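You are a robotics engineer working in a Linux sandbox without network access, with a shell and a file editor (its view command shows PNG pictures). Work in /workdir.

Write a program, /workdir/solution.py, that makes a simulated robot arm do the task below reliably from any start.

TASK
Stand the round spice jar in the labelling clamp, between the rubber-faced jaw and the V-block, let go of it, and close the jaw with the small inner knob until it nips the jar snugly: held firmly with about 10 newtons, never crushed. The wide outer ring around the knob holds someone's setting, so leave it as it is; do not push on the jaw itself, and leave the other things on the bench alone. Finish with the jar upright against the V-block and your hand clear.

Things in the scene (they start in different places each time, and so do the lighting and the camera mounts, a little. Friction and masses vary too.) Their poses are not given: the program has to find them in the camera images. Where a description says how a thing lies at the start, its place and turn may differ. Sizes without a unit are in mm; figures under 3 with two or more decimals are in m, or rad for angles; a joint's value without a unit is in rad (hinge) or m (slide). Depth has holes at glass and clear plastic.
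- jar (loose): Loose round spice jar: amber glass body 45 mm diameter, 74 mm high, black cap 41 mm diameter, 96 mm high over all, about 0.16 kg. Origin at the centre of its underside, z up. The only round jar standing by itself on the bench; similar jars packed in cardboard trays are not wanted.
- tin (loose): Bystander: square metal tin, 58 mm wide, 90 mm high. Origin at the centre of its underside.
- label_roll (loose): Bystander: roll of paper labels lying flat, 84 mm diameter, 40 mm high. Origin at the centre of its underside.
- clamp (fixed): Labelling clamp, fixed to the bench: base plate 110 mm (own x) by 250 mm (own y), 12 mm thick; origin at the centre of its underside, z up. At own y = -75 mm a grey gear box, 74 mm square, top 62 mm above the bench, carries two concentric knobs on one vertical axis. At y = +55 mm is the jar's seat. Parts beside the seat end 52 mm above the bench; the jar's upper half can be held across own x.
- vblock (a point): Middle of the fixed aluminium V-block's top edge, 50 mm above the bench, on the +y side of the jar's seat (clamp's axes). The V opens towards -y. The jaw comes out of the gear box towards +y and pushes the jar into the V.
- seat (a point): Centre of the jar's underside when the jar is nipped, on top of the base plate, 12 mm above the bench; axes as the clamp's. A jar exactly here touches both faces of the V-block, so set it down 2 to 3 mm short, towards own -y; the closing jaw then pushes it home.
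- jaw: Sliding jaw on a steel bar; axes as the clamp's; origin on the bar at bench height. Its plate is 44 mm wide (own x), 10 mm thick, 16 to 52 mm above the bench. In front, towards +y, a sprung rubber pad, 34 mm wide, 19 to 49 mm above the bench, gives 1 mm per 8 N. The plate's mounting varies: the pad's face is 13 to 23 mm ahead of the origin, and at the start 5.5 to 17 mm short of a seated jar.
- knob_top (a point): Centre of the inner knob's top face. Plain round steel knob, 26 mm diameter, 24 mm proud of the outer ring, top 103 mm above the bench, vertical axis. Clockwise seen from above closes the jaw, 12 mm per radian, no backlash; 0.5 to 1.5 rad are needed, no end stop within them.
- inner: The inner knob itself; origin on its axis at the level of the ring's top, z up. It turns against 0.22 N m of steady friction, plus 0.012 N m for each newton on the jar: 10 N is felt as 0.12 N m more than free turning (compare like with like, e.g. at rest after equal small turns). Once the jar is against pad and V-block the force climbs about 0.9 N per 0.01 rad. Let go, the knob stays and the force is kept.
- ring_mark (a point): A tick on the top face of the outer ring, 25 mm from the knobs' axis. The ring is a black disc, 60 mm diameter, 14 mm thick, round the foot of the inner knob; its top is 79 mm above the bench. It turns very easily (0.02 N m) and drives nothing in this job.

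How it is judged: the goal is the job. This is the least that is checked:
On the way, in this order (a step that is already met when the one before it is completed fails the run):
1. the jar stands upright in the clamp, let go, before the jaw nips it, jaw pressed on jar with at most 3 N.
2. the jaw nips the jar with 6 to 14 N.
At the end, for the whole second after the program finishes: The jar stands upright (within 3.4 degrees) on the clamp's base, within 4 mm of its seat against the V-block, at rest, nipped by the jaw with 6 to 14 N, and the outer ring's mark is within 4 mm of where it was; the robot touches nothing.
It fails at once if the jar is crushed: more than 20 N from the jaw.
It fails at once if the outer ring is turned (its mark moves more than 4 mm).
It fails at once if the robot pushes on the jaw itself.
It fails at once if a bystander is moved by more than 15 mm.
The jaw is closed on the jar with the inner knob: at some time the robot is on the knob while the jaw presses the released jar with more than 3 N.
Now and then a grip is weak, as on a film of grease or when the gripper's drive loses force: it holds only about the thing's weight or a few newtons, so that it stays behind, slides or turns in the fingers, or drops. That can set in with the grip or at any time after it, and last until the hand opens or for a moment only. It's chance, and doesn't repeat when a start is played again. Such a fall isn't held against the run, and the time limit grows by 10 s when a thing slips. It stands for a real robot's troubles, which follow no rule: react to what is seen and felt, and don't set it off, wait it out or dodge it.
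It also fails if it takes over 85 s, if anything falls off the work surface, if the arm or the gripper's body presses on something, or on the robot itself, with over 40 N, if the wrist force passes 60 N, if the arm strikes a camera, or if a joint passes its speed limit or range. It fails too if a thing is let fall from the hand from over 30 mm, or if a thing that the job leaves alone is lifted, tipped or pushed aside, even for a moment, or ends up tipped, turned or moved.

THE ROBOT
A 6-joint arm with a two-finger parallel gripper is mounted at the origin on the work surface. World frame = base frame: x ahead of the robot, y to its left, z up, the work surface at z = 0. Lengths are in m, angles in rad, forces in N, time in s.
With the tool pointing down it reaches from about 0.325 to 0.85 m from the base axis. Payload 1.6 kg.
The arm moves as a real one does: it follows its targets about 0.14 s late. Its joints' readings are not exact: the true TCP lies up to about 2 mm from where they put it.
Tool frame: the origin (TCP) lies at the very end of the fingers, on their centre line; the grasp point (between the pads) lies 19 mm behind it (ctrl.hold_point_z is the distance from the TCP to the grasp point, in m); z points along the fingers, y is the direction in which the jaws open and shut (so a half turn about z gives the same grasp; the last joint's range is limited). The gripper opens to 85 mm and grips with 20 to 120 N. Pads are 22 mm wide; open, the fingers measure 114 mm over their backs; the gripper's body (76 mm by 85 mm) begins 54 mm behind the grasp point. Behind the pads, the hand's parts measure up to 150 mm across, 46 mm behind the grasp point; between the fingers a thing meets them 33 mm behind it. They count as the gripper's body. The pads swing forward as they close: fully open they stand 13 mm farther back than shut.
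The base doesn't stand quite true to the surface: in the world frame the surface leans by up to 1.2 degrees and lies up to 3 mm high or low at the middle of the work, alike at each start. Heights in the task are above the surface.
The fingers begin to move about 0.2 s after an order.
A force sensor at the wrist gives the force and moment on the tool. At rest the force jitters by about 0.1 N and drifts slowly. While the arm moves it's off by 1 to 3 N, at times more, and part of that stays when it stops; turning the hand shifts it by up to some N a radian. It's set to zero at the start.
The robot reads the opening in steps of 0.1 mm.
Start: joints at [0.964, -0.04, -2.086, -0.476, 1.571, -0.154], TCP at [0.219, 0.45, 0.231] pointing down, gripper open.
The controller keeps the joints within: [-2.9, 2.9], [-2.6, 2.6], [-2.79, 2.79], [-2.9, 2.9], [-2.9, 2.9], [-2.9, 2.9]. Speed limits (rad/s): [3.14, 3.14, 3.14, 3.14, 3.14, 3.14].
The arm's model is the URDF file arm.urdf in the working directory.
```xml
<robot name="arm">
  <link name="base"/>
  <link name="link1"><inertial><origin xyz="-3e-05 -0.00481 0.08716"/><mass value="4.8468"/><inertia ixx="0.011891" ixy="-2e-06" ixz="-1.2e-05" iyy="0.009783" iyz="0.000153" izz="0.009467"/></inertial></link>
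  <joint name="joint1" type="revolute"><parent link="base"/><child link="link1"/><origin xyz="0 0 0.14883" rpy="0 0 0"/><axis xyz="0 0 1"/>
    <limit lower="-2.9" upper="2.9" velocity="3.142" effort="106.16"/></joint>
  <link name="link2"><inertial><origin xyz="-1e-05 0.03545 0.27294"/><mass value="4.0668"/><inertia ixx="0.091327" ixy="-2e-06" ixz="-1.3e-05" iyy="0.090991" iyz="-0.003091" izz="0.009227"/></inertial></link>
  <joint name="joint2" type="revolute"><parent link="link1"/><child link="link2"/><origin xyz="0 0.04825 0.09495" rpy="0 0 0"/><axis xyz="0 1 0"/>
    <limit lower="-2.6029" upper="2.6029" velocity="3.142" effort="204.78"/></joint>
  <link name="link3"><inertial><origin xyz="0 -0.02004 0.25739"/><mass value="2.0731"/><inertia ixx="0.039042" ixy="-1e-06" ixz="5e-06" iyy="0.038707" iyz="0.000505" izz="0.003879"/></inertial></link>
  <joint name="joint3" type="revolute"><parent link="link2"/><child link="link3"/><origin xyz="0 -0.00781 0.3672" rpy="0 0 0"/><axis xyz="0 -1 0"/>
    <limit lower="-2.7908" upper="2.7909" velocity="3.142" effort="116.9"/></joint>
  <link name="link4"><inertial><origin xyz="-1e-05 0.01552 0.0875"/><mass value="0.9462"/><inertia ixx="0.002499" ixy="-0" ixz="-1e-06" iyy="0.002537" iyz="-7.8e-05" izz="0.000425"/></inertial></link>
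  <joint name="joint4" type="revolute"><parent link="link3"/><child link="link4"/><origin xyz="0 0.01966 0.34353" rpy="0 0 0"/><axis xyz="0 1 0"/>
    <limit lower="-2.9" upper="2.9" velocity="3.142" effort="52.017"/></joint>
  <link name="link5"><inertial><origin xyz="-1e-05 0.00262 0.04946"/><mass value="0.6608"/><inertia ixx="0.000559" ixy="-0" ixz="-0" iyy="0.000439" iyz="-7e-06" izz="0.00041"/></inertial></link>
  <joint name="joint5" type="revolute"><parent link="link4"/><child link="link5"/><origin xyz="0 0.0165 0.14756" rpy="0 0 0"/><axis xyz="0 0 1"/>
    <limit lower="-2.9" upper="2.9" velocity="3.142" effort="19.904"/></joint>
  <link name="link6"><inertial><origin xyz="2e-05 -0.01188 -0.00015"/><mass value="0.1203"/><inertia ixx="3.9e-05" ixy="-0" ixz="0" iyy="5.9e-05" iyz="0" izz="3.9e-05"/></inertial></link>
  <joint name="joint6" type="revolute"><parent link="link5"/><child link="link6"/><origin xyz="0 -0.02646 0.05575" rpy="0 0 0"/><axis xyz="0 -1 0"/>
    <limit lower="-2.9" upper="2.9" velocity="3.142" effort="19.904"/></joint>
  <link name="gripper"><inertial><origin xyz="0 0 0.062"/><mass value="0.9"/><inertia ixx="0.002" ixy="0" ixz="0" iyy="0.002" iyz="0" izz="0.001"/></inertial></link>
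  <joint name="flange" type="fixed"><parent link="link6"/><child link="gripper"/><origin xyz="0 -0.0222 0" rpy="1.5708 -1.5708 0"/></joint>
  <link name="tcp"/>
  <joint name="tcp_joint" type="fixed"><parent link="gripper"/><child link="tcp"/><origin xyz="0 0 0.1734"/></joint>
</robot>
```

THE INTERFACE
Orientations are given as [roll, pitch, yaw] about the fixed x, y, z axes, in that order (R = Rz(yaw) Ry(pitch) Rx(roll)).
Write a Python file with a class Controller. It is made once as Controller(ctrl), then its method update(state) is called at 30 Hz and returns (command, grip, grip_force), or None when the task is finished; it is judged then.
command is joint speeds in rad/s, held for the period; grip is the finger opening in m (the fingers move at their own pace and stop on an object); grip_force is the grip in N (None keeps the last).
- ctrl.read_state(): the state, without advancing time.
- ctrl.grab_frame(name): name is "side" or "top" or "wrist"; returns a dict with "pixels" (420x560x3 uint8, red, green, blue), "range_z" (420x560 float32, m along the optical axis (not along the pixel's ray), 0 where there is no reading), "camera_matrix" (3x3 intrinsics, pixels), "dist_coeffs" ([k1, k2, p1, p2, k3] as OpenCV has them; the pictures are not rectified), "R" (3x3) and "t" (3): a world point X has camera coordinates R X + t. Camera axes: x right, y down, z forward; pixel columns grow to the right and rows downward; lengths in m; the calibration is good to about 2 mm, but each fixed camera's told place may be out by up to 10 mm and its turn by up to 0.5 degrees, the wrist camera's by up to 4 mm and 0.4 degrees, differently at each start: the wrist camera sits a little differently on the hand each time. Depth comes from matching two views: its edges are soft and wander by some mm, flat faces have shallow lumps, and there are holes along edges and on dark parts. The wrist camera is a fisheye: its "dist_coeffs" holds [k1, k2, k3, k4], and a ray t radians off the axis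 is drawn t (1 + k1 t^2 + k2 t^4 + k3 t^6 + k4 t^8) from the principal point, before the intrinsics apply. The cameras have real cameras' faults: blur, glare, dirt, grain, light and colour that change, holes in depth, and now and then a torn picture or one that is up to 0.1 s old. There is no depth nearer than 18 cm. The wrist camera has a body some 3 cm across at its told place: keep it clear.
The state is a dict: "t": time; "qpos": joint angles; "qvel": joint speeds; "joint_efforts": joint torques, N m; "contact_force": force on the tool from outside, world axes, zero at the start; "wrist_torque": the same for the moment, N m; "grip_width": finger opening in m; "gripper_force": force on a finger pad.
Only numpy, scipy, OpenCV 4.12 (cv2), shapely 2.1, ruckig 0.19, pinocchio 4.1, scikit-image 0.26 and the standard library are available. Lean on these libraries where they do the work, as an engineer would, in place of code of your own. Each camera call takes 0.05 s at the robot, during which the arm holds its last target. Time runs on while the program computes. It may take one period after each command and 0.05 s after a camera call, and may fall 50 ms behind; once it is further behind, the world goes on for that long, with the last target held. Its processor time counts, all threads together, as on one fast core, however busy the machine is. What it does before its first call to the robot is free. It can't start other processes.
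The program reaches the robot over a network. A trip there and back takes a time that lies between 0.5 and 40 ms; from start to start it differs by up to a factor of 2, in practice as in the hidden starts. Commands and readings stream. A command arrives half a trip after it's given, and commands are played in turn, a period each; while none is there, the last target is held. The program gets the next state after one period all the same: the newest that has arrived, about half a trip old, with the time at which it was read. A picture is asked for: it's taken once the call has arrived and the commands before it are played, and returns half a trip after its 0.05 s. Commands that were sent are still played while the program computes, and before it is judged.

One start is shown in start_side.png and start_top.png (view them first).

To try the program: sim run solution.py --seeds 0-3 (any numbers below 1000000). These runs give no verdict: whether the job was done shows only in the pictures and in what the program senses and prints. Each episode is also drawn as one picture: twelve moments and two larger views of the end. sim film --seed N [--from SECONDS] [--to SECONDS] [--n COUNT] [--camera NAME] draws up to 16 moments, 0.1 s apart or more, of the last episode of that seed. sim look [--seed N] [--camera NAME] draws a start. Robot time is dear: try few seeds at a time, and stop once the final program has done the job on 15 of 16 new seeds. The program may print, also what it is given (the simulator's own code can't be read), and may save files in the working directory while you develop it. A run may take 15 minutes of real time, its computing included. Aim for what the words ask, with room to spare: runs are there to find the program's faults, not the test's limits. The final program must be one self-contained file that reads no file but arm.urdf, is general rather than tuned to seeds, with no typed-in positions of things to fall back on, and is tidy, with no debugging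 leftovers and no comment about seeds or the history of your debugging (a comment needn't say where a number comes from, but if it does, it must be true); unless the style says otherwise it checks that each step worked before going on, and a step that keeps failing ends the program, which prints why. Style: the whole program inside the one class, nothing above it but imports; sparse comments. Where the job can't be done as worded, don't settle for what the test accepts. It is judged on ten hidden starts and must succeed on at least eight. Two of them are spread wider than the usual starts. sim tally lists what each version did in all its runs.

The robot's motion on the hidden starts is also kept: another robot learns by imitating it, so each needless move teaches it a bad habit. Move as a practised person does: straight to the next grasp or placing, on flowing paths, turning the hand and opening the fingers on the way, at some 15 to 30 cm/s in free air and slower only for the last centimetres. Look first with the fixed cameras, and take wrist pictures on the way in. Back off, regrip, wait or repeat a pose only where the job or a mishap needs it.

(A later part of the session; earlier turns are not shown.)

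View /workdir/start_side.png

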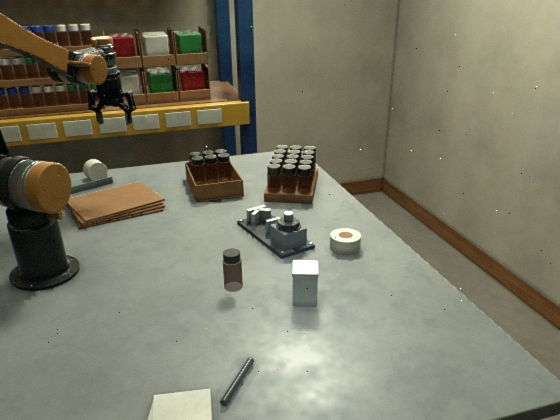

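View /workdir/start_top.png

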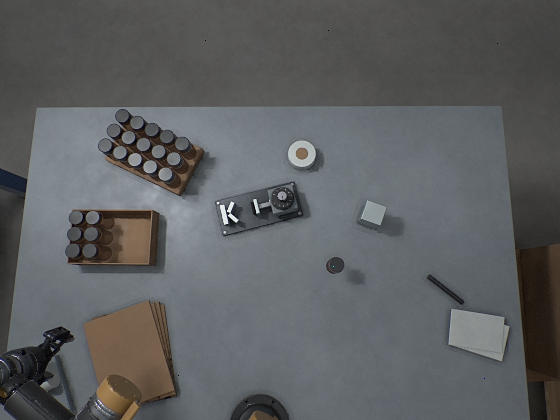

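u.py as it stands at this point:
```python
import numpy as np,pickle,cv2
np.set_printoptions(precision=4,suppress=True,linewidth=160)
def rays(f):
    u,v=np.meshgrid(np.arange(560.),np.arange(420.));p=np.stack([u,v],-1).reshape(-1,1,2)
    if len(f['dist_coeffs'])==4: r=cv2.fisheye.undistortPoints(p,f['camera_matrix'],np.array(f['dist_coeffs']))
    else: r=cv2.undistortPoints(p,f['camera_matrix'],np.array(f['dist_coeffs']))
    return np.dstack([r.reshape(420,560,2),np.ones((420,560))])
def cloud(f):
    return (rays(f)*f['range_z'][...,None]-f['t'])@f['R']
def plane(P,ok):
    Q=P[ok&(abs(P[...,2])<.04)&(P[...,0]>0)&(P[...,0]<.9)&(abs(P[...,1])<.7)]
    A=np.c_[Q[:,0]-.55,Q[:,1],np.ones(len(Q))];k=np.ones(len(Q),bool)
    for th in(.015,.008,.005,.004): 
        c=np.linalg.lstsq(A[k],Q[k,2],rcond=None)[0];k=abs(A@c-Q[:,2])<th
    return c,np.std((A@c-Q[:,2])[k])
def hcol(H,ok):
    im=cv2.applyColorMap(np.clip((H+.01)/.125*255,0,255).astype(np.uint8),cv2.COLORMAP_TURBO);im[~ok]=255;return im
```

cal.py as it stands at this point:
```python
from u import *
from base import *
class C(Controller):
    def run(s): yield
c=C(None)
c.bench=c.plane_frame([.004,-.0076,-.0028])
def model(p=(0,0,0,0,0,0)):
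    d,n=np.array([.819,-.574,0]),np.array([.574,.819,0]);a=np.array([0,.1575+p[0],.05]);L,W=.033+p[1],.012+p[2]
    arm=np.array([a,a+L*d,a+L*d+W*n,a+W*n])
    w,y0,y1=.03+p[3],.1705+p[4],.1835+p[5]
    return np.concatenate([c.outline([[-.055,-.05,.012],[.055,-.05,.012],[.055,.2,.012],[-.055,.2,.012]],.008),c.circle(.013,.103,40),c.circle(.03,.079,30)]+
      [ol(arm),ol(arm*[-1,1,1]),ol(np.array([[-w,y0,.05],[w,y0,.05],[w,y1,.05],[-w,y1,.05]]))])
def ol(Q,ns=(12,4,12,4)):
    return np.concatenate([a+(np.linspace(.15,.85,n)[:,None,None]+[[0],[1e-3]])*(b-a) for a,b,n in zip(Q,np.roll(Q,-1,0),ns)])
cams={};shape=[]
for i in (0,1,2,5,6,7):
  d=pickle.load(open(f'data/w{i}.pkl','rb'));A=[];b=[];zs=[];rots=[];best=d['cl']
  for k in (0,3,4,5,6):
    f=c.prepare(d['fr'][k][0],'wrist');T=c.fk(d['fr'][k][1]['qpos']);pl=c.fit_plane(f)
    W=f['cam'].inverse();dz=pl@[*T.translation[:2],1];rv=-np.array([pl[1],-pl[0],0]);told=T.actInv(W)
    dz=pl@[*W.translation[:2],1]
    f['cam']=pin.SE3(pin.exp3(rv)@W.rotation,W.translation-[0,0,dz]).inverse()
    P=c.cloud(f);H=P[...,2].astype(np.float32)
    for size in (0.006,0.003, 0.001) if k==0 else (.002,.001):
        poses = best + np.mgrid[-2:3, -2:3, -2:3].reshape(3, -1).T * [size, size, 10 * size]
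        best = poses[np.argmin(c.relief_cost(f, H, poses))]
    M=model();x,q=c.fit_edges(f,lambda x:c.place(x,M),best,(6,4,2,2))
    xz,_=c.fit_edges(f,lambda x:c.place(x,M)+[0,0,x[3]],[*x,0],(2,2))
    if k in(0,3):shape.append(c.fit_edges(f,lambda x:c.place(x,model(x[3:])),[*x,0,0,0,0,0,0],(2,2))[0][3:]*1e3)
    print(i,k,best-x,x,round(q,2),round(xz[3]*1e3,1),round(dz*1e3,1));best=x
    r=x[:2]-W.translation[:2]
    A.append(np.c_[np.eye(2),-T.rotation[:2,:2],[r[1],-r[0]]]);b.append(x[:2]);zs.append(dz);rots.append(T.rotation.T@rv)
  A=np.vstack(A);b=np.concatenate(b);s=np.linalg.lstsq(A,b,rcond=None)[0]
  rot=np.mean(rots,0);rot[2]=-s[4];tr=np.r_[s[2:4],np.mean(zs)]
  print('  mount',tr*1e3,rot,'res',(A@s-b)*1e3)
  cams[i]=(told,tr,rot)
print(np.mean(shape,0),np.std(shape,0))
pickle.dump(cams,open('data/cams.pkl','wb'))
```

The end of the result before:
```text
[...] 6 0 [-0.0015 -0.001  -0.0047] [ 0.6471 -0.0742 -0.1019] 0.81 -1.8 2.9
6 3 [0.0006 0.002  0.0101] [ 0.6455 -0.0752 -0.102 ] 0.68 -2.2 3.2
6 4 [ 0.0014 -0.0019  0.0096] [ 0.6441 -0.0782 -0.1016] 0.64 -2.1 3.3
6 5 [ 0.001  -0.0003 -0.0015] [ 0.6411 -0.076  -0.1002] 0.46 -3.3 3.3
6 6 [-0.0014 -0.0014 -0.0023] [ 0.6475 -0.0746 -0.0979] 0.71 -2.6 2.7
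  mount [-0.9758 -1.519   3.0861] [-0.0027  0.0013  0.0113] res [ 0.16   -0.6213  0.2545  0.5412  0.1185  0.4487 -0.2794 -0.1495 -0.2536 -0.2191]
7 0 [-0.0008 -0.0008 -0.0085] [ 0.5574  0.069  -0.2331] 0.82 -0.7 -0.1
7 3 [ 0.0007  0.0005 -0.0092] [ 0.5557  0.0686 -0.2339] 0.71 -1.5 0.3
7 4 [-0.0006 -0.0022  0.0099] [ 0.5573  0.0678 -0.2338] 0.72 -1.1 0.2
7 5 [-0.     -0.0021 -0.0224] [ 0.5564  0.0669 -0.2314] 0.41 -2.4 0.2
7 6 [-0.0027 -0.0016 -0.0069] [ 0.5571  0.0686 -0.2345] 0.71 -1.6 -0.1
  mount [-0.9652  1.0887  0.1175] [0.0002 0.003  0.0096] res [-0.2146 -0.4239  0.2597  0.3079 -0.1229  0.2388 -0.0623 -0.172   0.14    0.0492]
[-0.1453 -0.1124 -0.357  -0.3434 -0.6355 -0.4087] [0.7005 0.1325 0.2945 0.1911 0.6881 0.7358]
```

```bash
cd /workdir; python3 - <<'E'
s=open('cal.py').read()
s=s.replace("L,W=.033+p[1],.012+p[2]","L,W=.033+p[1],.0117+p[2]").replace(".03+p[3],.1705+p[4],.1835+p[5]",".0298+p[3],.170+p[4],.1833+p[5]")
s=s.replace("c.place(x,model(x[3:])),[*x,0,0,0,0,0,0],(2,2))[0][3:]","c.place(x,model(x[4:]))+[0,0,x[3]],[*xz,0,0,0,0,0,0],(2,2))[0][4:]")
s=s.replace("    r=x[:2]-W","    if k==0: z0=xz[3]\n    if k==3: z0=(z0+xz[3])/2\n    x,_=c.fit_edges(f,lambda x:c.place(x,M)+[0,0,z0],x,(2,2));dz+=z0\n    r=x[:2]-W")
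open('cal.py','w').write(s)
E
cat >> cal.py <<'E'
def hand(p):
    tz,g,hx,ly0,ly1,rx,ry=p[:7];rz=p[7]
    a=np.concatenate([c.outline([[hx,g+.009,tz],[hx,g,tz],[-hx,g,tz],[-hx,g,tz-.027]],.0015,closed=False),
      c.outline([[.0195,ly0,-.060],[.0195,ly1,-.075]],.002,closed=False)[:0]])
    return np.concatenate([a,a*[1,-1,1]])
o=[]
for i,(told,tr,rot) in cams.items():
  d=pickle.load(open(f'data/w{i}.pkl','rb'))
  for k in (1,3):
    f=c.prepare(d['fr'][k][0],'wrist');f['cam']=pin.SE3(pin.exp3(rot*[1,1,0])@told.rotation,told.translation+tr).inverse()
    M=hand([-.013,.0427,.011,0,0,0,0,0])
    x,q=c.fit_edges(f,lambda x:c.place(x[[0,1,3]],M)+[0,0,x[2]],[-.002,0,-.002,0],(5,3,2,2))
    print(i,k,x*1e3,q)
  im=cv2.resize(f['pixels'][235:325,170:390,::-1],None,fx=4,fy=4,interpolation=cv2.INTER_CUBIC)
  for p in c.dbg[0]: cv2.circle(im,tuple(((p-[170,235]+.5)*4).astype(int)),1,(0,0,255),-1)
  o.append(im)
cv2.imwrite('a.png',np.hstack([np.vstack(o[:3]),np.vstack(o[3:])]))
E
python3 cal.py | grep -v "^[0-9] [0456] "
```

View /workdir/a.png

```text
0 3 [-0.0001 -0.     -0.0121] [ 0.4546  0.0612 -0.424 ] 0.75 -0.4 0.3
  mount [ 1.575  -2.0313  0.2279] [-0.0066  0.0005  0.0089] res [ 0.0907 -0.3944  0.0081  0.1822  0.0583 -0.0779  0.0114  0.0653 -0.1685  0.2247]
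1 3 [ 0.0003 -0.0007  0.0099] [ 0.6901 -0.0335  0.4138] 0.68 -0.1 -0.8
  mount [ 0.8363  2.8093 -0.5342] [-0.0022  0.001   0.0115] res [ 0.1308 -0.0295 -0.0501 -0.0311  0.1698  0.2325 -0.1949 -0.0236 -0.0556 -0.1483]
2 3 [ 0.0006 -0.0008 -0.0006] [ 0.4925  0.0132 -0.3616] 0.77 -1.1 -0.6
  mount [ 2.5187 -0.4698 -1.7408] [ 0.0024 -0.0009  0.0027] res [ 0.0098 -0.082   0.0209 -0.196  -0.2634  0.0084  0.1186 -0.1352  0.1141  0.4047]
5 3 [-0.0003 -0.0007  0.0085] [ 0.6232 -0.0579 -0.1862] 0.67 -1.3 -1.7
  mount [-2.9778 -1.0863 -2.3846] [ 0.     -0.0011  0.005 ] res [-0.131  -0.2551 -0.0061 -0.0844  0.2451  0.1914 -0.2094  0.0331  0.1014  0.115 ]
6 3 [0.0006 0.001  0.0105] [ 0.6455 -0.075  -0.1024] 0.68 -2.0 3.2
  mount [-0.7549 -1.198   1.3821] [-0.0027  0.0013  0.012 ] res [ 0.0416 -0.1753 -0.0994  0.0004  0.096  -0.0982  0.0042  0.0934 -0.0424  0.1796]
7 3 [ 0.0007  0.0014 -0.0088] [ 0.5557  0.0688 -0.2344] 0.71 -1.2 0.3
  mount [-0.9649  1.5001 -0.6695] [0.0002 0.003  0.0119] res [-0.1418 -0.2176  0.0241  0.0891 -0.1267 -0.0818  0.0996 -0.0251  0.1448  0.2353]
[0.758  0.0543 0.0045 0.0056 0.8323 0.8265] [0.6597 0.2814 0.3103 0.2773 0.8088 0.8366]
0 1 [-0.1776  0.7864 -0.7506 -2.4031] 0.8461538461538461
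0 3 [-0.138   0.7661 -0.7625 -2.5718] 0.8333333333333334
1 1 [-0.4545  1.0658 -0.7511 -2.4043] 0.8461538461538461
1 3 [-0.3729  1.0548 -0.7877 -2.7075] 0.8333333333333334
2 1 [-0.4685  0.4659 -0.8847  1.8987] 0.8461538461538461
2 3 [-0.4331  0.4684 -0.9481  1.8646] 0.8461538461538461
5 1 [-0.269   0.5576 -0.3982  3.1384] 0.8076923076923077
5 3 [-0.226   0.5728 -0.3856  3.211 ] 0.8205128205128205
6 1 [-0.428   1.0834 -1.1053 -1.9459] 0.8333333333333334
6 3 [-0.3739  1.1002 -1.1302 -2.3076] 0.8333333333333334
7 1 [-0.3269  1.268  -0.5637  1.9292] 0.8076923076923077
7 3 [-0.3552  1.0553 -1.1559 -4.785 ] 0.8333333333333334
```

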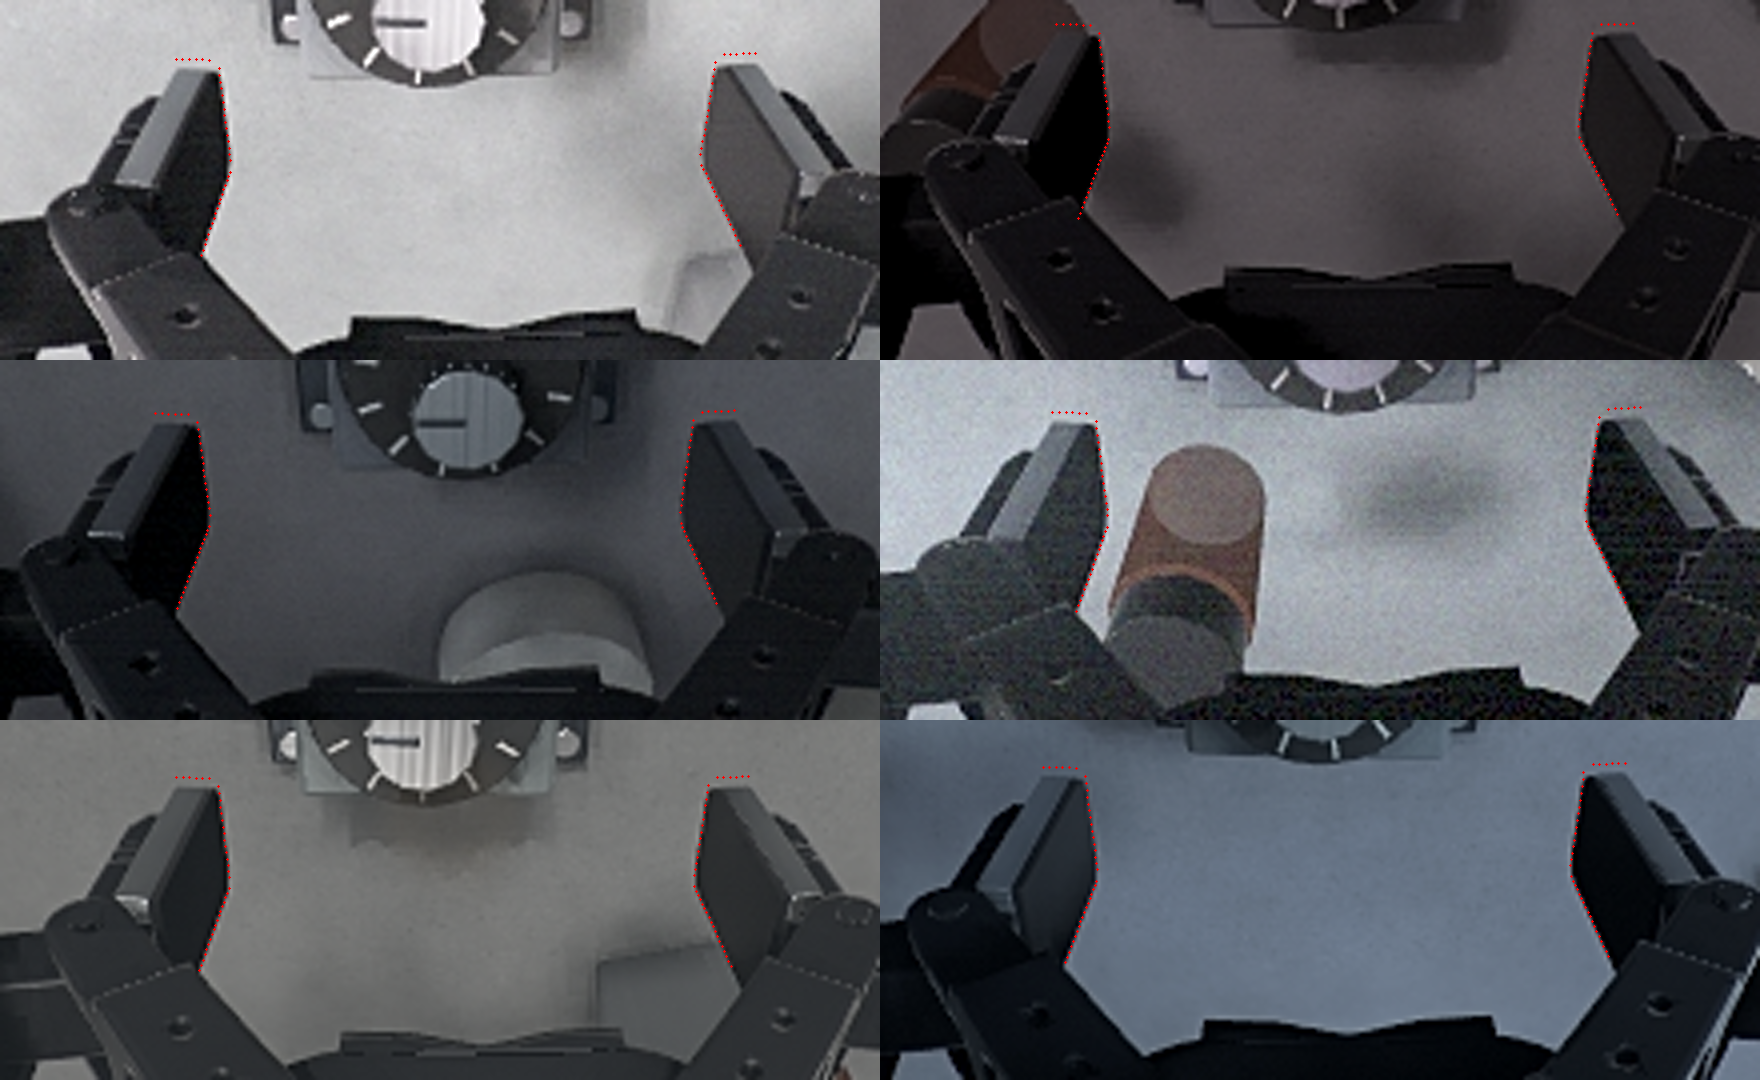

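```bash
cd /workdir; cat > solution.py <<'E'
import cv2
import numpy as np
import pinocchio as pin
import ruckig
from scipy import ndimage


class Controller:
    """Stands the jar in the clamp and nips it by feel.

    Everything is in the bench frame (z = 0 on the surface). A hand pose is x, y, z, yaw, pitch.
    The clamp's pose is x, y, yaw, with its origin moved to the knobs' axis.
    """

    DT = 1 / 30
    JAR_R, JAR_H, CAP_R, SHOULDER = 0.0225, 0.096, 0.0205, 0.074
    PLATE_H, RING_H, KNOB_H, KNOB_R = 0.012, 0.079, 0.103, 0.013
    SEAT_Y, APEX_Y, SHORT = 0.130, 0.1575, 0.0028
    HOLD = 0.052  # TCP above the held jar's underside
    OPEN = 0.085
    NIP, TORQUE_PER_N, N_PER_RAD = 10.0, 0.012, 90.0
    SPEED = np.array([0.26, 0.26, 0.22, 1.3, 0.9])
    ACCEL = np.array([0.7, 0.7, 0.7, 3.0, 2.0])

    class Failed(Exception):
        pass

    def __init__(self, ctrl):
        cv2.setNumThreads(1)
        self.ctrl = ctrl
        self.model = pin.buildModelFromUrdf("arm.urdf")
        self.data = self.model.createData()
        self.tcp = self.model.getFrameId("tcp")
        self.bench = pin.SE3.Identity()
        self.mount_fix = pin.SE3.Identity()
        self.rays = {}
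        self.planners = [(axes, ruckig.Ruckig(len(axes))) for axes in ([0, 1, 3, 4], [2])]
        self.grip, self.grip_force = self.OPEN, 30.0
        self.job = self.run()

    def update(self, state):
        self.state = state
        try:
            next(self.job)
        except StopIteration:
            return None
        except self.Failed as why:
            print("Giving up:", why)
            return None
        return self.step(), self.grip, self.grip_force

    # The job

    def run(self):
        self.survey()
        yield from self.pick()
        yield from self.stand_in_clamp()
        yield from self.reach_knob()
        yield from self.grip_knob()
        yield from self.turn()
        yield from self.release(0.05)
        yield from self.move_z(self.KNOB_H + 0.06, 0.2)

    def survey(self):
        views = [self.look(name) for name in ("top", "side", "wrist")]
        planes = np.array([self.fit_plane(f) for f in views])
        tilt = np.average(planes[:, :2], 0, [1, 1, 2])
        under = views[2]["cam"].inverse().translation[:2]
        self.bench = self.plane_frame([*tilt, planes[2] @ [*under, 1] - tilt @ under])
        for f in views:
            f["cam"] = f["cam"] * self.bench
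        self.start_motion()
        self.mount = views[2]["cam"] * self.hand()
        lean = views[2]["cam"].rotation @ np.cross([*(planes[2, :2] - tilt), 0], [0, 0, 1])
        self.mount_fix = pin.SE3(pin.exp3(-lean), np.zeros(3))
        self.calibrate(views[2])
        top = views[0]
        self.level(top)
        P = self.cloud(top)
        self.clamp, self.jar = self.find_clamp(top, P), self.find_jar(P)
        P = P[::2, ::2].reshape(-1, 3)
        self.things = P[(P[:, 2] > 0.02) & (P[:, 2] < 0.14) & (np.hypot(*(P[:, :2] - self.jar).T) > 0.04)]

    def pick(self):
        yaw = self.clamp_yaw()
        yield from self.travel([*self.jar, 0.165, yaw, 0])
        f = yield from self.glance(0.135)
        self.calibrate(f)
        floor = self.level(f)
        jar = self.find_jar(self.cloud(f), self.jar)
        rim = self.circle(self.CAP_R, self.JAR_H, 60)
        self.jar, quality = self.fit_edges(f, lambda x: rim + [*x, 0], jar, (4, 2, 2))
        self.goal[:2] = self.jar
        self.grip = 0.066
        yield from self.move_z(floor + self.HOLD, 0.12)
        self.grip, self.grip_force = 0.0, 30.0
        yield from self.wait(1.0)

    def stand_in_clamp(self):
        spot = [0, self.SEAT_Y - self.SHORT, 0]
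        yield from self.travel([*self.place(self.clamp, spot)[:2], 0.14, self.clamp_yaw(), 0], self.HOLD)
        f = yield from self.glance(0.125)
        floor = yield from self.locate_clamp(f)
        self.goal[:2], self.goal[3] = self.place(self.clamp, spot)[:2], self.clamp_yaw()
        yield from self.move_z(floor + self.HOLD + 0.056, 0.04)
        rest = floor + self.HOLD + self.PLATE_H
        yield from self.move_z(rest + 0.004, 0.05)
        base = self.state["contact_force"][2]
        self.goal[2], self.vmax[2] = rest - 0.004, 0.008
        while self.state["contact_force"][2] - base < 3 and not self.there():
            yield
        self.goal[2], self.vmax[2] = self.hand().translation[2], 0.03
        yield from self.release(0.062)

    def reach_knob(self):
        self.goal[2], self.vmax[2] = 0.135, 0.2
        while self.pose[2] < 0.108:
            yield
        yield from self.travel([*self.clamp[:2], 0.135, self.pose[3], 0])
        self.grip = 0.045
        f = yield from self.glance(0.118)
        self.floor = yield from self.locate_clamp(f, False)
        self.goal[:2] = self.clamp[:2]
        yield from self.move_z(self.floor + self.RING_H + 0.007, 0.07)

    def grip_knob(self):
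        yield from self.wait(0.2)
        self.zero = np.array(self.state["contact_force"])
        self.grip, self.grip_force = 0.0, 70.0
        self.trimming = False
        for _ in range(30):
            yield from self.comply()

    def comply(self):
        force = self.state["contact_force"] - self.zero
        self.trim += np.clip((force - np.clip(force, -1, 1)) * 2e-4, -0.004, 0.004) * self.DT
        yield

    def turn(self):
        start = self.pose[3]
        self.goal[3], self.vmax[3] = start - 1.7, 0.15
        log = []
        while not self.there():
            yield from self.comply()
            log.append(self.state["wrist_torque"][2])
            if len(log) > 45 and np.mean(log[-3:]) - np.median(log[25:]) > 0.045:
                break
        self.goal[3] = self.pose[3] - 0.008
        for _ in range(2):
            for _ in range(25):
                yield from self.comply()
            self.goal[3] -= 0.012
        for _ in range(25):
            yield from self.comply()

    def release(self, width):
        self.grip = width
        for _ in range(45):
            if self.state["grip_width"] > width - 0.008:
                return
            yield
        raise self.Failed("the fingers did not open")

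    def clamp_yaw(self):
        bearing = np.arctan2(self.clamp[1], self.clamp[0])
        return bearing + self.wrap(self.clamp[2] + np.pi / 2 - bearing)

    # Motion

    @staticmethod
    def wrap(angle):
        return (angle + np.pi) % (2 * np.pi) - np.pi

    def fk(self, q):
        pin.framesForwardKinematics(self.model, self.data, np.asarray(q))
        return self.bench.actInv(self.data.oMf[self.tcp])

    def hand(self):
        return self.fk(self.state["qpos"])

    def ik(self, pose, q, rounds=3):
        goal = pin.SE3(pin.rpy.rpyToMatrix(np.pi, pose[4], pose[3]), pose[:3] + self.trim)
        for _ in range(rounds):
            error = pin.log6(self.fk(q).actInv(goal)).vector
            J = pin.computeFrameJacobian(self.model, self.data, q, self.tcp)
            q = q + np.linalg.solve(J.T @ J + 1e-5 * np.eye(6), J.T @ error)
        return q

    def start_motion(self):
        self.q = np.array(self.state["qpos"])
        T = self.hand()
        self.pose = np.r_[T.translation, np.arctan2(T.rotation[1, 0], T.rotation[0, 0]), 0.0]
        self.goal, self.vmax = self.pose.copy(), self.SPEED.copy()
        self.vel, self.acc = np.zeros(5), np.zeros(5)
        self.trim, self.trimming, self.still = np.zeros(3), True, 0

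    def step(self):
        for axes, planner in self.planners:
            ask, path = ruckig.InputParameter(len(axes)), ruckig.Trajectory(len(axes))
            ask.current_position, ask.target_position = self.pose[axes], self.goal[axes]
            ask.current_velocity, ask.current_acceleration = self.vel[axes], self.acc[axes]
            ask.max_velocity, ask.max_acceleration = self.vmax[axes], self.ACCEL[axes]
            ask.max_jerk = 8 * self.ACCEL[axes]
            ask.synchronization = ruckig.Synchronization.Phase
            planner.calculate(ask, path)
            self.pose[axes], self.vel[axes], self.acc[axes] = path.at_time(min(self.DT, path.duration))
        # Joint friction leaves the hand a little short sideways; trim that away while it descends.
        self.still = self.still + 1 if np.abs(self.vel[:2]).max() < 0.002 else 0
        if self.trimming and self.still > 5:
            miss = self.pose[:2] - self.hand().translation[:2]
            self.trim[:2] = np.clip(self.trim[:2] + 0.1 * miss, -0.003, 0.003)
        speed = (self.ik(self.pose, self.q) - self.q) / self.DT
        speed /= max(1.0, np.abs(speed).max() / 2.2)
        self.q = self.q + speed * self.DT
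        return speed

    def wait(self, seconds):
        for _ in range(round(seconds / self.DT)):
            yield

    def there(self):
        return np.abs(self.goal - self.pose).max() < 2e-4

    def move_z(self, z, speed):
        self.goal[2], self.vmax[2] = z, speed
        while not self.there():
            yield

    def travel(self, goal, hang=0.0):
        """One arc to the goal, with whatever hangs below the TCP passing over the things on the way."""
        goal, start = np.array(goal, float), self.pose[:2].copy()
        length = np.linalg.norm(goal[:2] - start) + 1e-9
        ahead = (goal[:2] - start) / length
        along, aside = ((self.things[:, :2] - start) @ np.c_[ahead, [-ahead[1], ahead[0]]]).T
        half = np.sqrt(np.maximum(0.05 ** 2 - aside ** 2, 0))
        met = (half > 0) & (along + half > 0) & (along - half < length)
        first, last, height = (along - half)[met], (along + half)[met], self.things[met, 2] + hang + 0.025
        self.vmax = self.SPEED.copy()
        self.goal[2] = np.max(height, initial=goal[2])
        if self.goal[2] < self.pose[2]:
            self.vmax[2] = np.clip((self.pose[2] - self.goal[2]) / length * self.SPEED[0], 0.02, self.SPEED[2])
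        leave = np.max(height - 0.01 - 0.7 * np.maximum(first, 0), initial=min(self.pose[2] + 0.012, goal[2] - 0.02))
        while self.pose[2] < leave:
            yield
        self.goal = goal.copy()
        while np.abs(goal - self.pose).max() > 0.001:
            self.goal[2] = np.max(height[last > (self.pose[:2] - start) @ ahead], initial=goal[2])
            if self.there():
                break
            yield

    def glance(self, lowest):
        """A wrist picture taken while sinking slowly, once the sideways motion has died away."""
        self.goal[2], self.vmax[2] = lowest, 0.02
        yield from self.wait(0.2)
        return self.look("wrist")

    # Cameras

    def look(self, name):
        f = dict(self.ctrl.grab_frame(name), name=name)
        if name not in self.rays:
            h, w = f["range_z"].shape
            pixels = np.mgrid[:w, :h].T.reshape(-1, 1, 2).astype(np.float32)
            lens = cv2.fisheye if name == "wrist" else cv2
            xy = lens.undistortPoints(pixels, np.asarray(f["camera_matrix"]), np.asarray(f["dist_coeffs"]))
            self.rays[name] = np.dstack([xy.reshape(h, w, 2), np.ones((h, w), np.float32)])
        f["cam"] = pin.SE3(np.asarray(f["R"]), np.asarray(f["t"])) * self.bench
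        if name == "wrist":
            f["cam"] = self.mount_fix * f["cam"]
        return f

    def cloud(self, f, stride=1):
        z = f["range_z"][::stride, ::stride]
        P = self.rays[f["name"]][::stride, ::stride] * np.where(z > 0, z, np.nan)[..., None]
        return ((P.reshape(-1, 3) - f["cam"].translation) @ f["cam"].rotation).reshape(P.shape)

    @staticmethod
    def project(f, P):
        C = P.reshape(-1, 3) @ f["cam"].rotation.T + f["cam"].translation
        K, D = np.asarray(f["camera_matrix"]), f["dist_coeffs"]
        r = np.hypot(C[:, 0], C[:, 1]) + 1e-12
        if f["name"] == "wrist":
            t = np.arctan2(r, C[:, 2])
            scale = t * np.polyval([*D[::-1], 1], t * t) / r
        else:
            scale = np.polyval([D[4], D[1], D[0], 1], (r / C[:, 2]) ** 2) / C[:, 2]
        return (C[:, :2] * scale[:, None] * np.diag(K)[:2] + K[:2, 2]).reshape(*P.shape[:-1], 2)

    def fit_plane(self, f):
        P = self.cloud(f, 5).reshape(-1, 3)
        P = P[(np.abs(P[:, 2]) < 0.04) & (P[:, 0] > 0) & (np.hypot(P[:, 0], P[:, 1]) < 0.9)]
        if len(P) < 300:
            raise self.Failed(f"the {f['name']} camera does not see the bench")
        A, keep = np.c_[P[:, :2], np.ones(len(P))], np.ones(len(P), bool)
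        for band in (0.015, 0.008, 0.005, 0.004, 0.004):
            plane = np.linalg.lstsq(A[keep], P[keep, 2], rcond=None)[0]
            keep = np.abs(A @ plane - P[:, 2]) < band
        return plane

    @staticmethod
    def plane_frame(plane):
        return pin.SE3(pin.exp3(np.array([plane[1], -plane[0], 0.0])), np.array([0, 0, plane[2]]))

    def level(self, f):
        """Put the bench at z = 0 in this view; return how high it seemed under the hand."""
        plane = self.fit_plane(f)
        floor = plane @ [*self.pose[:2], 1]
        f["cam"] = f["cam"] * self.plane_frame([0, 0, floor] if f["name"] == "wrist" else plane)
        return floor

    def calibrate(self, f):
        """Find where the wrist camera really sits from the outline of the fully open pads."""
        pad = np.concatenate([
            self.outline([[0.009, 0.0427, -0.013], [-0.009, 0.0427, -0.013]], [12]),
            self.outline([[-0.011, 0.0427, -0.015], [-0.011, 0.0427, -0.041]], [16]),
            self.outline([[0.0092, 0.0435, -0.013], [0.0092, 0.0505, -0.013]], [6])])
        pads = np.concatenate([pad, pad * [1, -1, 1]])
        view = dict(f, cam=self.mount_fix * self.mount)
        guess = self.search_edges(view, pads, np.mgrid[-6:7, -6:7, -6:7:2].reshape(3, -1).T * 0.001)
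        shift, quality = self.fit_edges(view, lambda x: pads + x, guess, (2, 2))
        if quality < 0.7:
            return False
        fix = pin.SE3(np.eye(3), view["cam"].rotation @ shift)
        self.mount_fix, f["cam"] = fix * self.mount_fix, fix * f["cam"]
        return True

    # Shapes: an edge is a row of point pairs, each pair giving a place and a direction.

    @staticmethod
    def outline(corners, counts):
        corners = np.asarray(corners, float)
        sides = zip(corners, np.roll(corners, -1, 0), counts)
        return np.concatenate([a + (np.linspace(0.12, 0.88, n)[:, None, None] + [[0], [1e-3]]) * (b - a)
                               for a, b, n in sides])

    @staticmethod
    def circle(radius, z, count, span=np.pi):
        a = np.linspace(-span, span, count)[:, None] + [0, 1e-3]
        return np.stack([radius * np.cos(a), radius * np.sin(a), np.full_like(a, z)], -1)

    def rectangle(self, half, y0, y1, z, counts):
        return self.outline([[-half, y0, z], [half, y0, z], [half, y1, z], [-half, y1, z]], counts)

    @staticmethod
    def place(pose, P):
        pose, P = np.asarray(pose), np.asarray(P)
        c, s = np.cos(pose[..., 2]), np.sin(pose[..., 2])
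        x, y = pose[..., 0] + c * P[..., 0] - s * P[..., 1], pose[..., 1] + s * P[..., 0] + c * P[..., 1]
        return np.stack(np.broadcast_arrays(x, y, P[..., 2]), -1)

    def clamp_edges(self, seat_end):
        if not seat_end:
            return np.concatenate([
                self.rectangle(0.055, -0.05, 0.2, self.PLATE_H, [0, 25, 0, 25]),
                self.rectangle(0.037, -0.037, 0.037, 0.062, [0, 10, 10, 10]),
                self.circle(0.03, self.RING_H, 40), self.circle(self.KNOB_R, self.KNOB_H, 50)])
        arm = self.place([0, self.APEX_Y, np.radians(-35)],
                         self.rectangle(0.0165, 0, 0.0118, 0.05, [12, 5, 12, 4]) + [0.0165, 0, 0])
        return np.concatenate([
            self.rectangle(0.055, 0.1, 0.2, self.PLATE_H, [0, 16, 16, 16]),
            self.rectangle(0.0298, 0.1704, 0.1837, 0.05, [18, 6, 18, 6]), arm, arm * [-1, 1, 1]])

    def clamp_relief(self):
        x, y = np.mgrid[-0.063:0.064:0.007, -0.058:0.209:0.007].reshape(2, -1)
        z, r = np.zeros_like(x), np.hypot(x, y)
        a, b, _ = self.place([0, 0, np.radians(35)], np.c_[abs(x), y - self.APEX_Y, z]).T
        z[(abs(x) < 0.055) & (y > -0.05) & (y < 0.2)] = self.PLATE_H
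        z[(abs(x) < 0.037) & (abs(y) < 0.037)] = 0.062
        z[r < 0.03] = self.RING_H
        z[r < self.KNOB_R] = self.KNOB_H
        z[(abs(x) < 0.03) & (y > 0.17) & (y < 0.184) | (a > 0) & (a < 0.033) & (b > 0) & (b < 0.012)] = 0.05
        jaw = (abs(x) < 0.025) & (y > 0.037) & (y < 0.103)
        return np.c_[x, y, z][~jaw]

    # Finding things

    def search_edges(self, f, edges, shifts):
        image = cv2.GaussianBlur(f["pixels"].astype(np.float32), (0, 0), 1.0)
        uv = self.project(f, edges + shifts[:, None, None])
        along = uv[..., 1, :] - uv[..., 0, :]
        across = along[..., ::-1] * [1, -1] / np.linalg.norm(along, axis=-1, keepdims=True)
        a, b = (cv2.remap(image, np.float32(uv[..., 0, :] + k * across), None, cv2.INTER_LINEAR) for k in (-1, 1))
        return shifts[np.sqrt(np.linalg.norm(a - b, axis=-1)).sum(1).argmax()]

    def fit_edges(self, f, model, x, widths):
        """Move model(x) onto the picture's edges; return x and the share of points that agree."""
        image = cv2.GaussianBlur(f["pixels"].astype(np.float32), (0, 0), 0.8)
        x = np.array(x, float)
        for width in widths:
            uv = self.project(f, model(x))
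            along = uv[:, 1] - uv[:, 0]
            along /= np.linalg.norm(along, axis=1, keepdims=True)
            across = along[:, ::-1] * [1, -1]
            J = np.stack([((self.project(f, model(x + 1e-4 * e)[:, 0]) - uv[:, 0]) * across).sum(1) / 1e-4
                          for e in np.eye(len(x))], 1)
            s = np.arange(-width - 0.5, width + 0.6, 0.25)
            grid = uv[:, :1] + s[:, None] * across[:, None]
            line = sum(cv2.remap(image, np.float32(grid + k * along[:, None]), None, cv2.INTER_CUBIC)
                       for k in (-0.7, 0.7)) / 2
            edge, s = np.linalg.norm(line[:, 4:] - line[:, :-4], axis=2), s[2:-2]
            peak, at = edge.max(1), edge.argmax(1)
            crest = np.maximum(edge - 0.7 * peak[:, None], 0) * (np.abs(s - s[at, None]) <= 1) + 1e-12
            shift = crest @ s / crest.sum(1)
            weight = np.clip(peak / 8, 0, 1) ** 2 * (at > 0) * (at < len(s) - 1)
            dx = np.zeros(len(x))
            for scale in np.geomspace(width, 0.6, 8):
                w = weight / (1 + ((shift - J @ dx) / scale) ** 2) ** 2
                dx = np.linalg.solve(J.T @ (J * w[:, None]) + 1e-4 * np.diag((J * J).sum(0)), J.T @ (w * shift))
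            x += dx
        return x, np.mean((np.abs(shift - J @ dx) < 0.8) & (weight > 0.1))

    def fit_relief(self, f, H, poses, steps):
        relief = self.clamp_relief()
        for size in (*steps, 0):
            P = self.place(poses[:, None], relief)
            seen = cv2.remap(H, np.float32(self.project(f, P)), None, cv2.INTER_NEAREST, borderValue=np.nan)
            miss = np.minimum(np.abs(seen - P[..., 2]), 0.03)
            cost = (np.nansum(miss, 1) + 0.3) / (np.isfinite(miss).sum(1) + 10)
            best = poses[cost.argmin()]
            poses = best + np.mgrid[-2:3, -2:3, -1:2].reshape(3, -1).T * [size, size, 10 * size]
        return best, cost.min()

    @staticmethod
    def blobs(P, low, high):
        reach = np.hypot(P[..., 0], P[..., 1])
        labels, _ = ndimage.label((P[..., 2] > low) & (P[..., 2] < high) & (reach > 0.25) & (reach < 0.95))
        found = (P[box][labels[box] == i + 1] for i, box in enumerate(ndimage.find_objects(labels)))
        return [b for b in found if len(b) >= 40]

    def find_clamp(self, f, P):
        knobs = [np.median(b[:, :2], 0) for b in self.blobs(P, 0.066, 0.115) if np.hypot(*b[:, :2].std(0)) < 0.04]
        if not knobs:
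            return None
        poses = np.array([[*c, a] for c in knobs for a in np.arange(-np.pi, np.pi, 0.15)])
        pose, cost = self.fit_relief(f, np.float32(P[..., 2]), poses, (0.005, 0.003, 0.0015))
        return pose if cost < 0.0105 else None

    def find_jar(self, P, near=None):
        """The cap: a small disc at the jar's height with nothing beside it."""
        flat, found = P[::2, ::2].reshape(-1, 3), []
        flat = flat[np.isfinite(flat[:, 2])]
        for b in self.blobs(P, 0.08, 0.125):
            centre, spread, top = b[:, :2].mean(0), np.hypot(*b[:, :2].std(0)), np.percentile(b[:, 2], 80)
            if not 0.0095 < spread < 0.018 or abs(top - self.JAR_H) > 0.012:
                continue
            if near is not None and np.linalg.norm(centre - near) > 0.05:
                continue
            r = np.hypot(*(flat[:, :2] - centre).T)
            around = flat[(r > 0.03) & (r < 0.065), 2]
            if len(around) > 30 and np.mean(around > 0.025) < 0.2:
                found.append((np.mean(around > 0.025) + 50 * abs(spread - 0.014), *centre))
        return np.array(min(found)[1:]) if found else None

    def locate_clamp(self, f, seat_end=True):
        floor = self.level(f)
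        pose = self.clamp
        if seat_end:
            pose, _ = self.fit_relief(f, np.float32(self.cloud(f)[..., 2]), pose[None], (0.007, 0.003, 0.0015))
            yield
        edges = self.clamp_edges(seat_end)
        pose, _ = self.fit_edges(f, lambda x: self.place(x, edges), pose, (5, 3, 2))
        fit, quality = self.fit_edges(f, lambda x: self.place(x, edges) + [0, 0, x[3]], [*pose, 0], (2,))
        self.clamp = fit[:3]
        return floor + fit[3]
E
cat > dbg.py <<'E'
exec(open('solution.py').read())
import pickle, sys
np.set_printoptions(precision=4,suppress=True,linewidth=170)
B=Controller
class Controller(B):
    def __init__(s,c):
        B.__init__(s,c); s.L=dict(log=[],fr=[],fits=[]); s.key=None
    def look(s,n):
        f=B.look(s,n)
        if s.key is None: s.key=int(abs(f['t'][0])*1e7); print('KEY',s.key)
        f['idx']=len(s.L['fr']); s.L['fr'].append(({k:v for k,v in f.items()},s.state)); return f
    def fit_edges(s,f,m,x,w):
        r=B.fit_edges(s,f,m,x,w); who=sys._getframe(1).f_code.co_name
        print(f"{s.state['t']:.1f}",who,r[0],'d',((r[0]-x)*1e3).round(1),'q %.2f'%r[1])
        s.L['fits'].append((f['idx'],who,s.project(f,m(r[0])[:,0]),r,f['cam'])); return r
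    def stack(s):
        g=s.job;o=[]
        while g is not None and hasattr(g,'gi_code'): o.append(g.gi_code.co_name); g=g.gi_yieldfrom
        return '/'.join(o[1:])
    def update(s,st):
        r=None
        try:
            r=B.update(s,st)
            if r is not None: s.L['log'].append((st,s.pose.copy(),s.hand().homogeneous,s.trim.copy(),s.stack(),s.grip))
        finally:
            if r is None or st['t']>84 and not s.L.get('d'):
                s.L['d']=1; s.L['mount']=s.mount_fix*s.mount
                pickle.dump(s.L,open(f'data/r{s.key}.pkl','wb'))
        return r
E
cat > go.sh <<'E'
#!/bin/bash
sim run ${2:-dbg.py} --seeds $1 > out.txt; awk '/^seed .*: /{s=$2;sub(":","",s)} /KEY/{print "mv data/r"$2".pkl data/run"s".pkl"}' out.txt | sh; grep -v "KEY\|drawn" out.txt | sed 's/peaks (.*limit)//'
E
chmod +x go.sh
cat > lg.py <<'E'
from u import *
import sys
L=pickle.load(open(f'data/run{sys.argv[1]}.pkl','rb'));a,b,n=float(sys.argv[2]),float(sys.argv[3]),int(sys.argv[4])
for st,p,T,tr,w,g in L['log'][::n]:
  if a<=st['t']<=b: print('%.2f z%.1f yaw%.3f/%.3f'%(st['t'],p[2]*1e3,p[3],np.arctan2(T[1,0],T[0,0])),'e',((T[:3,3]-p[:3])*1e3).round(1),'tr',(tr*1e3).round(1),'F',st['contact_force'].round(1),'M',st['wrist_torque'].round(3),'w%.1f g%.0f'%(st['grip_width']*1e3,st['gripper_force']),w)
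E
cat > ov.py <<'E'
from u import *
import sys
rows=[]
for s in sys.argv[1:]:
  L=pickle.load(open(f'data/run{s}.pkl','rb'));o=[]
  for f,st in L['fr']:
    if f['name']!='wrist':continue
    im=f['pixels'][60:340,180:380,::-1];im=cv2.resize(np.uint8(255*(im/255)**.7),None,fx=2.5,fy=2.5,interpolation=cv2.INTER_CUBIC)
    last={(w,len(uv)):uv for i,w,uv,*_ in L['fits'] if i==f['idx']}
    for uv in last.values():
      for p in uv: cv2.circle(im,tuple(((p-[180,60]+.5)*2.5).astype(int)),1,(0,255,0),-1)
    o.append(im)
  rows.append(np.hstack((o+[o[0]*0]*4)[:4] if len(o)<=4 else o[-4:]))
cv2.imwrite('a.png',np.vstack(rows))
E
./go.sh 0,1; python3 ov.py 0 1; python3 lg.py 0 3 40 4
```

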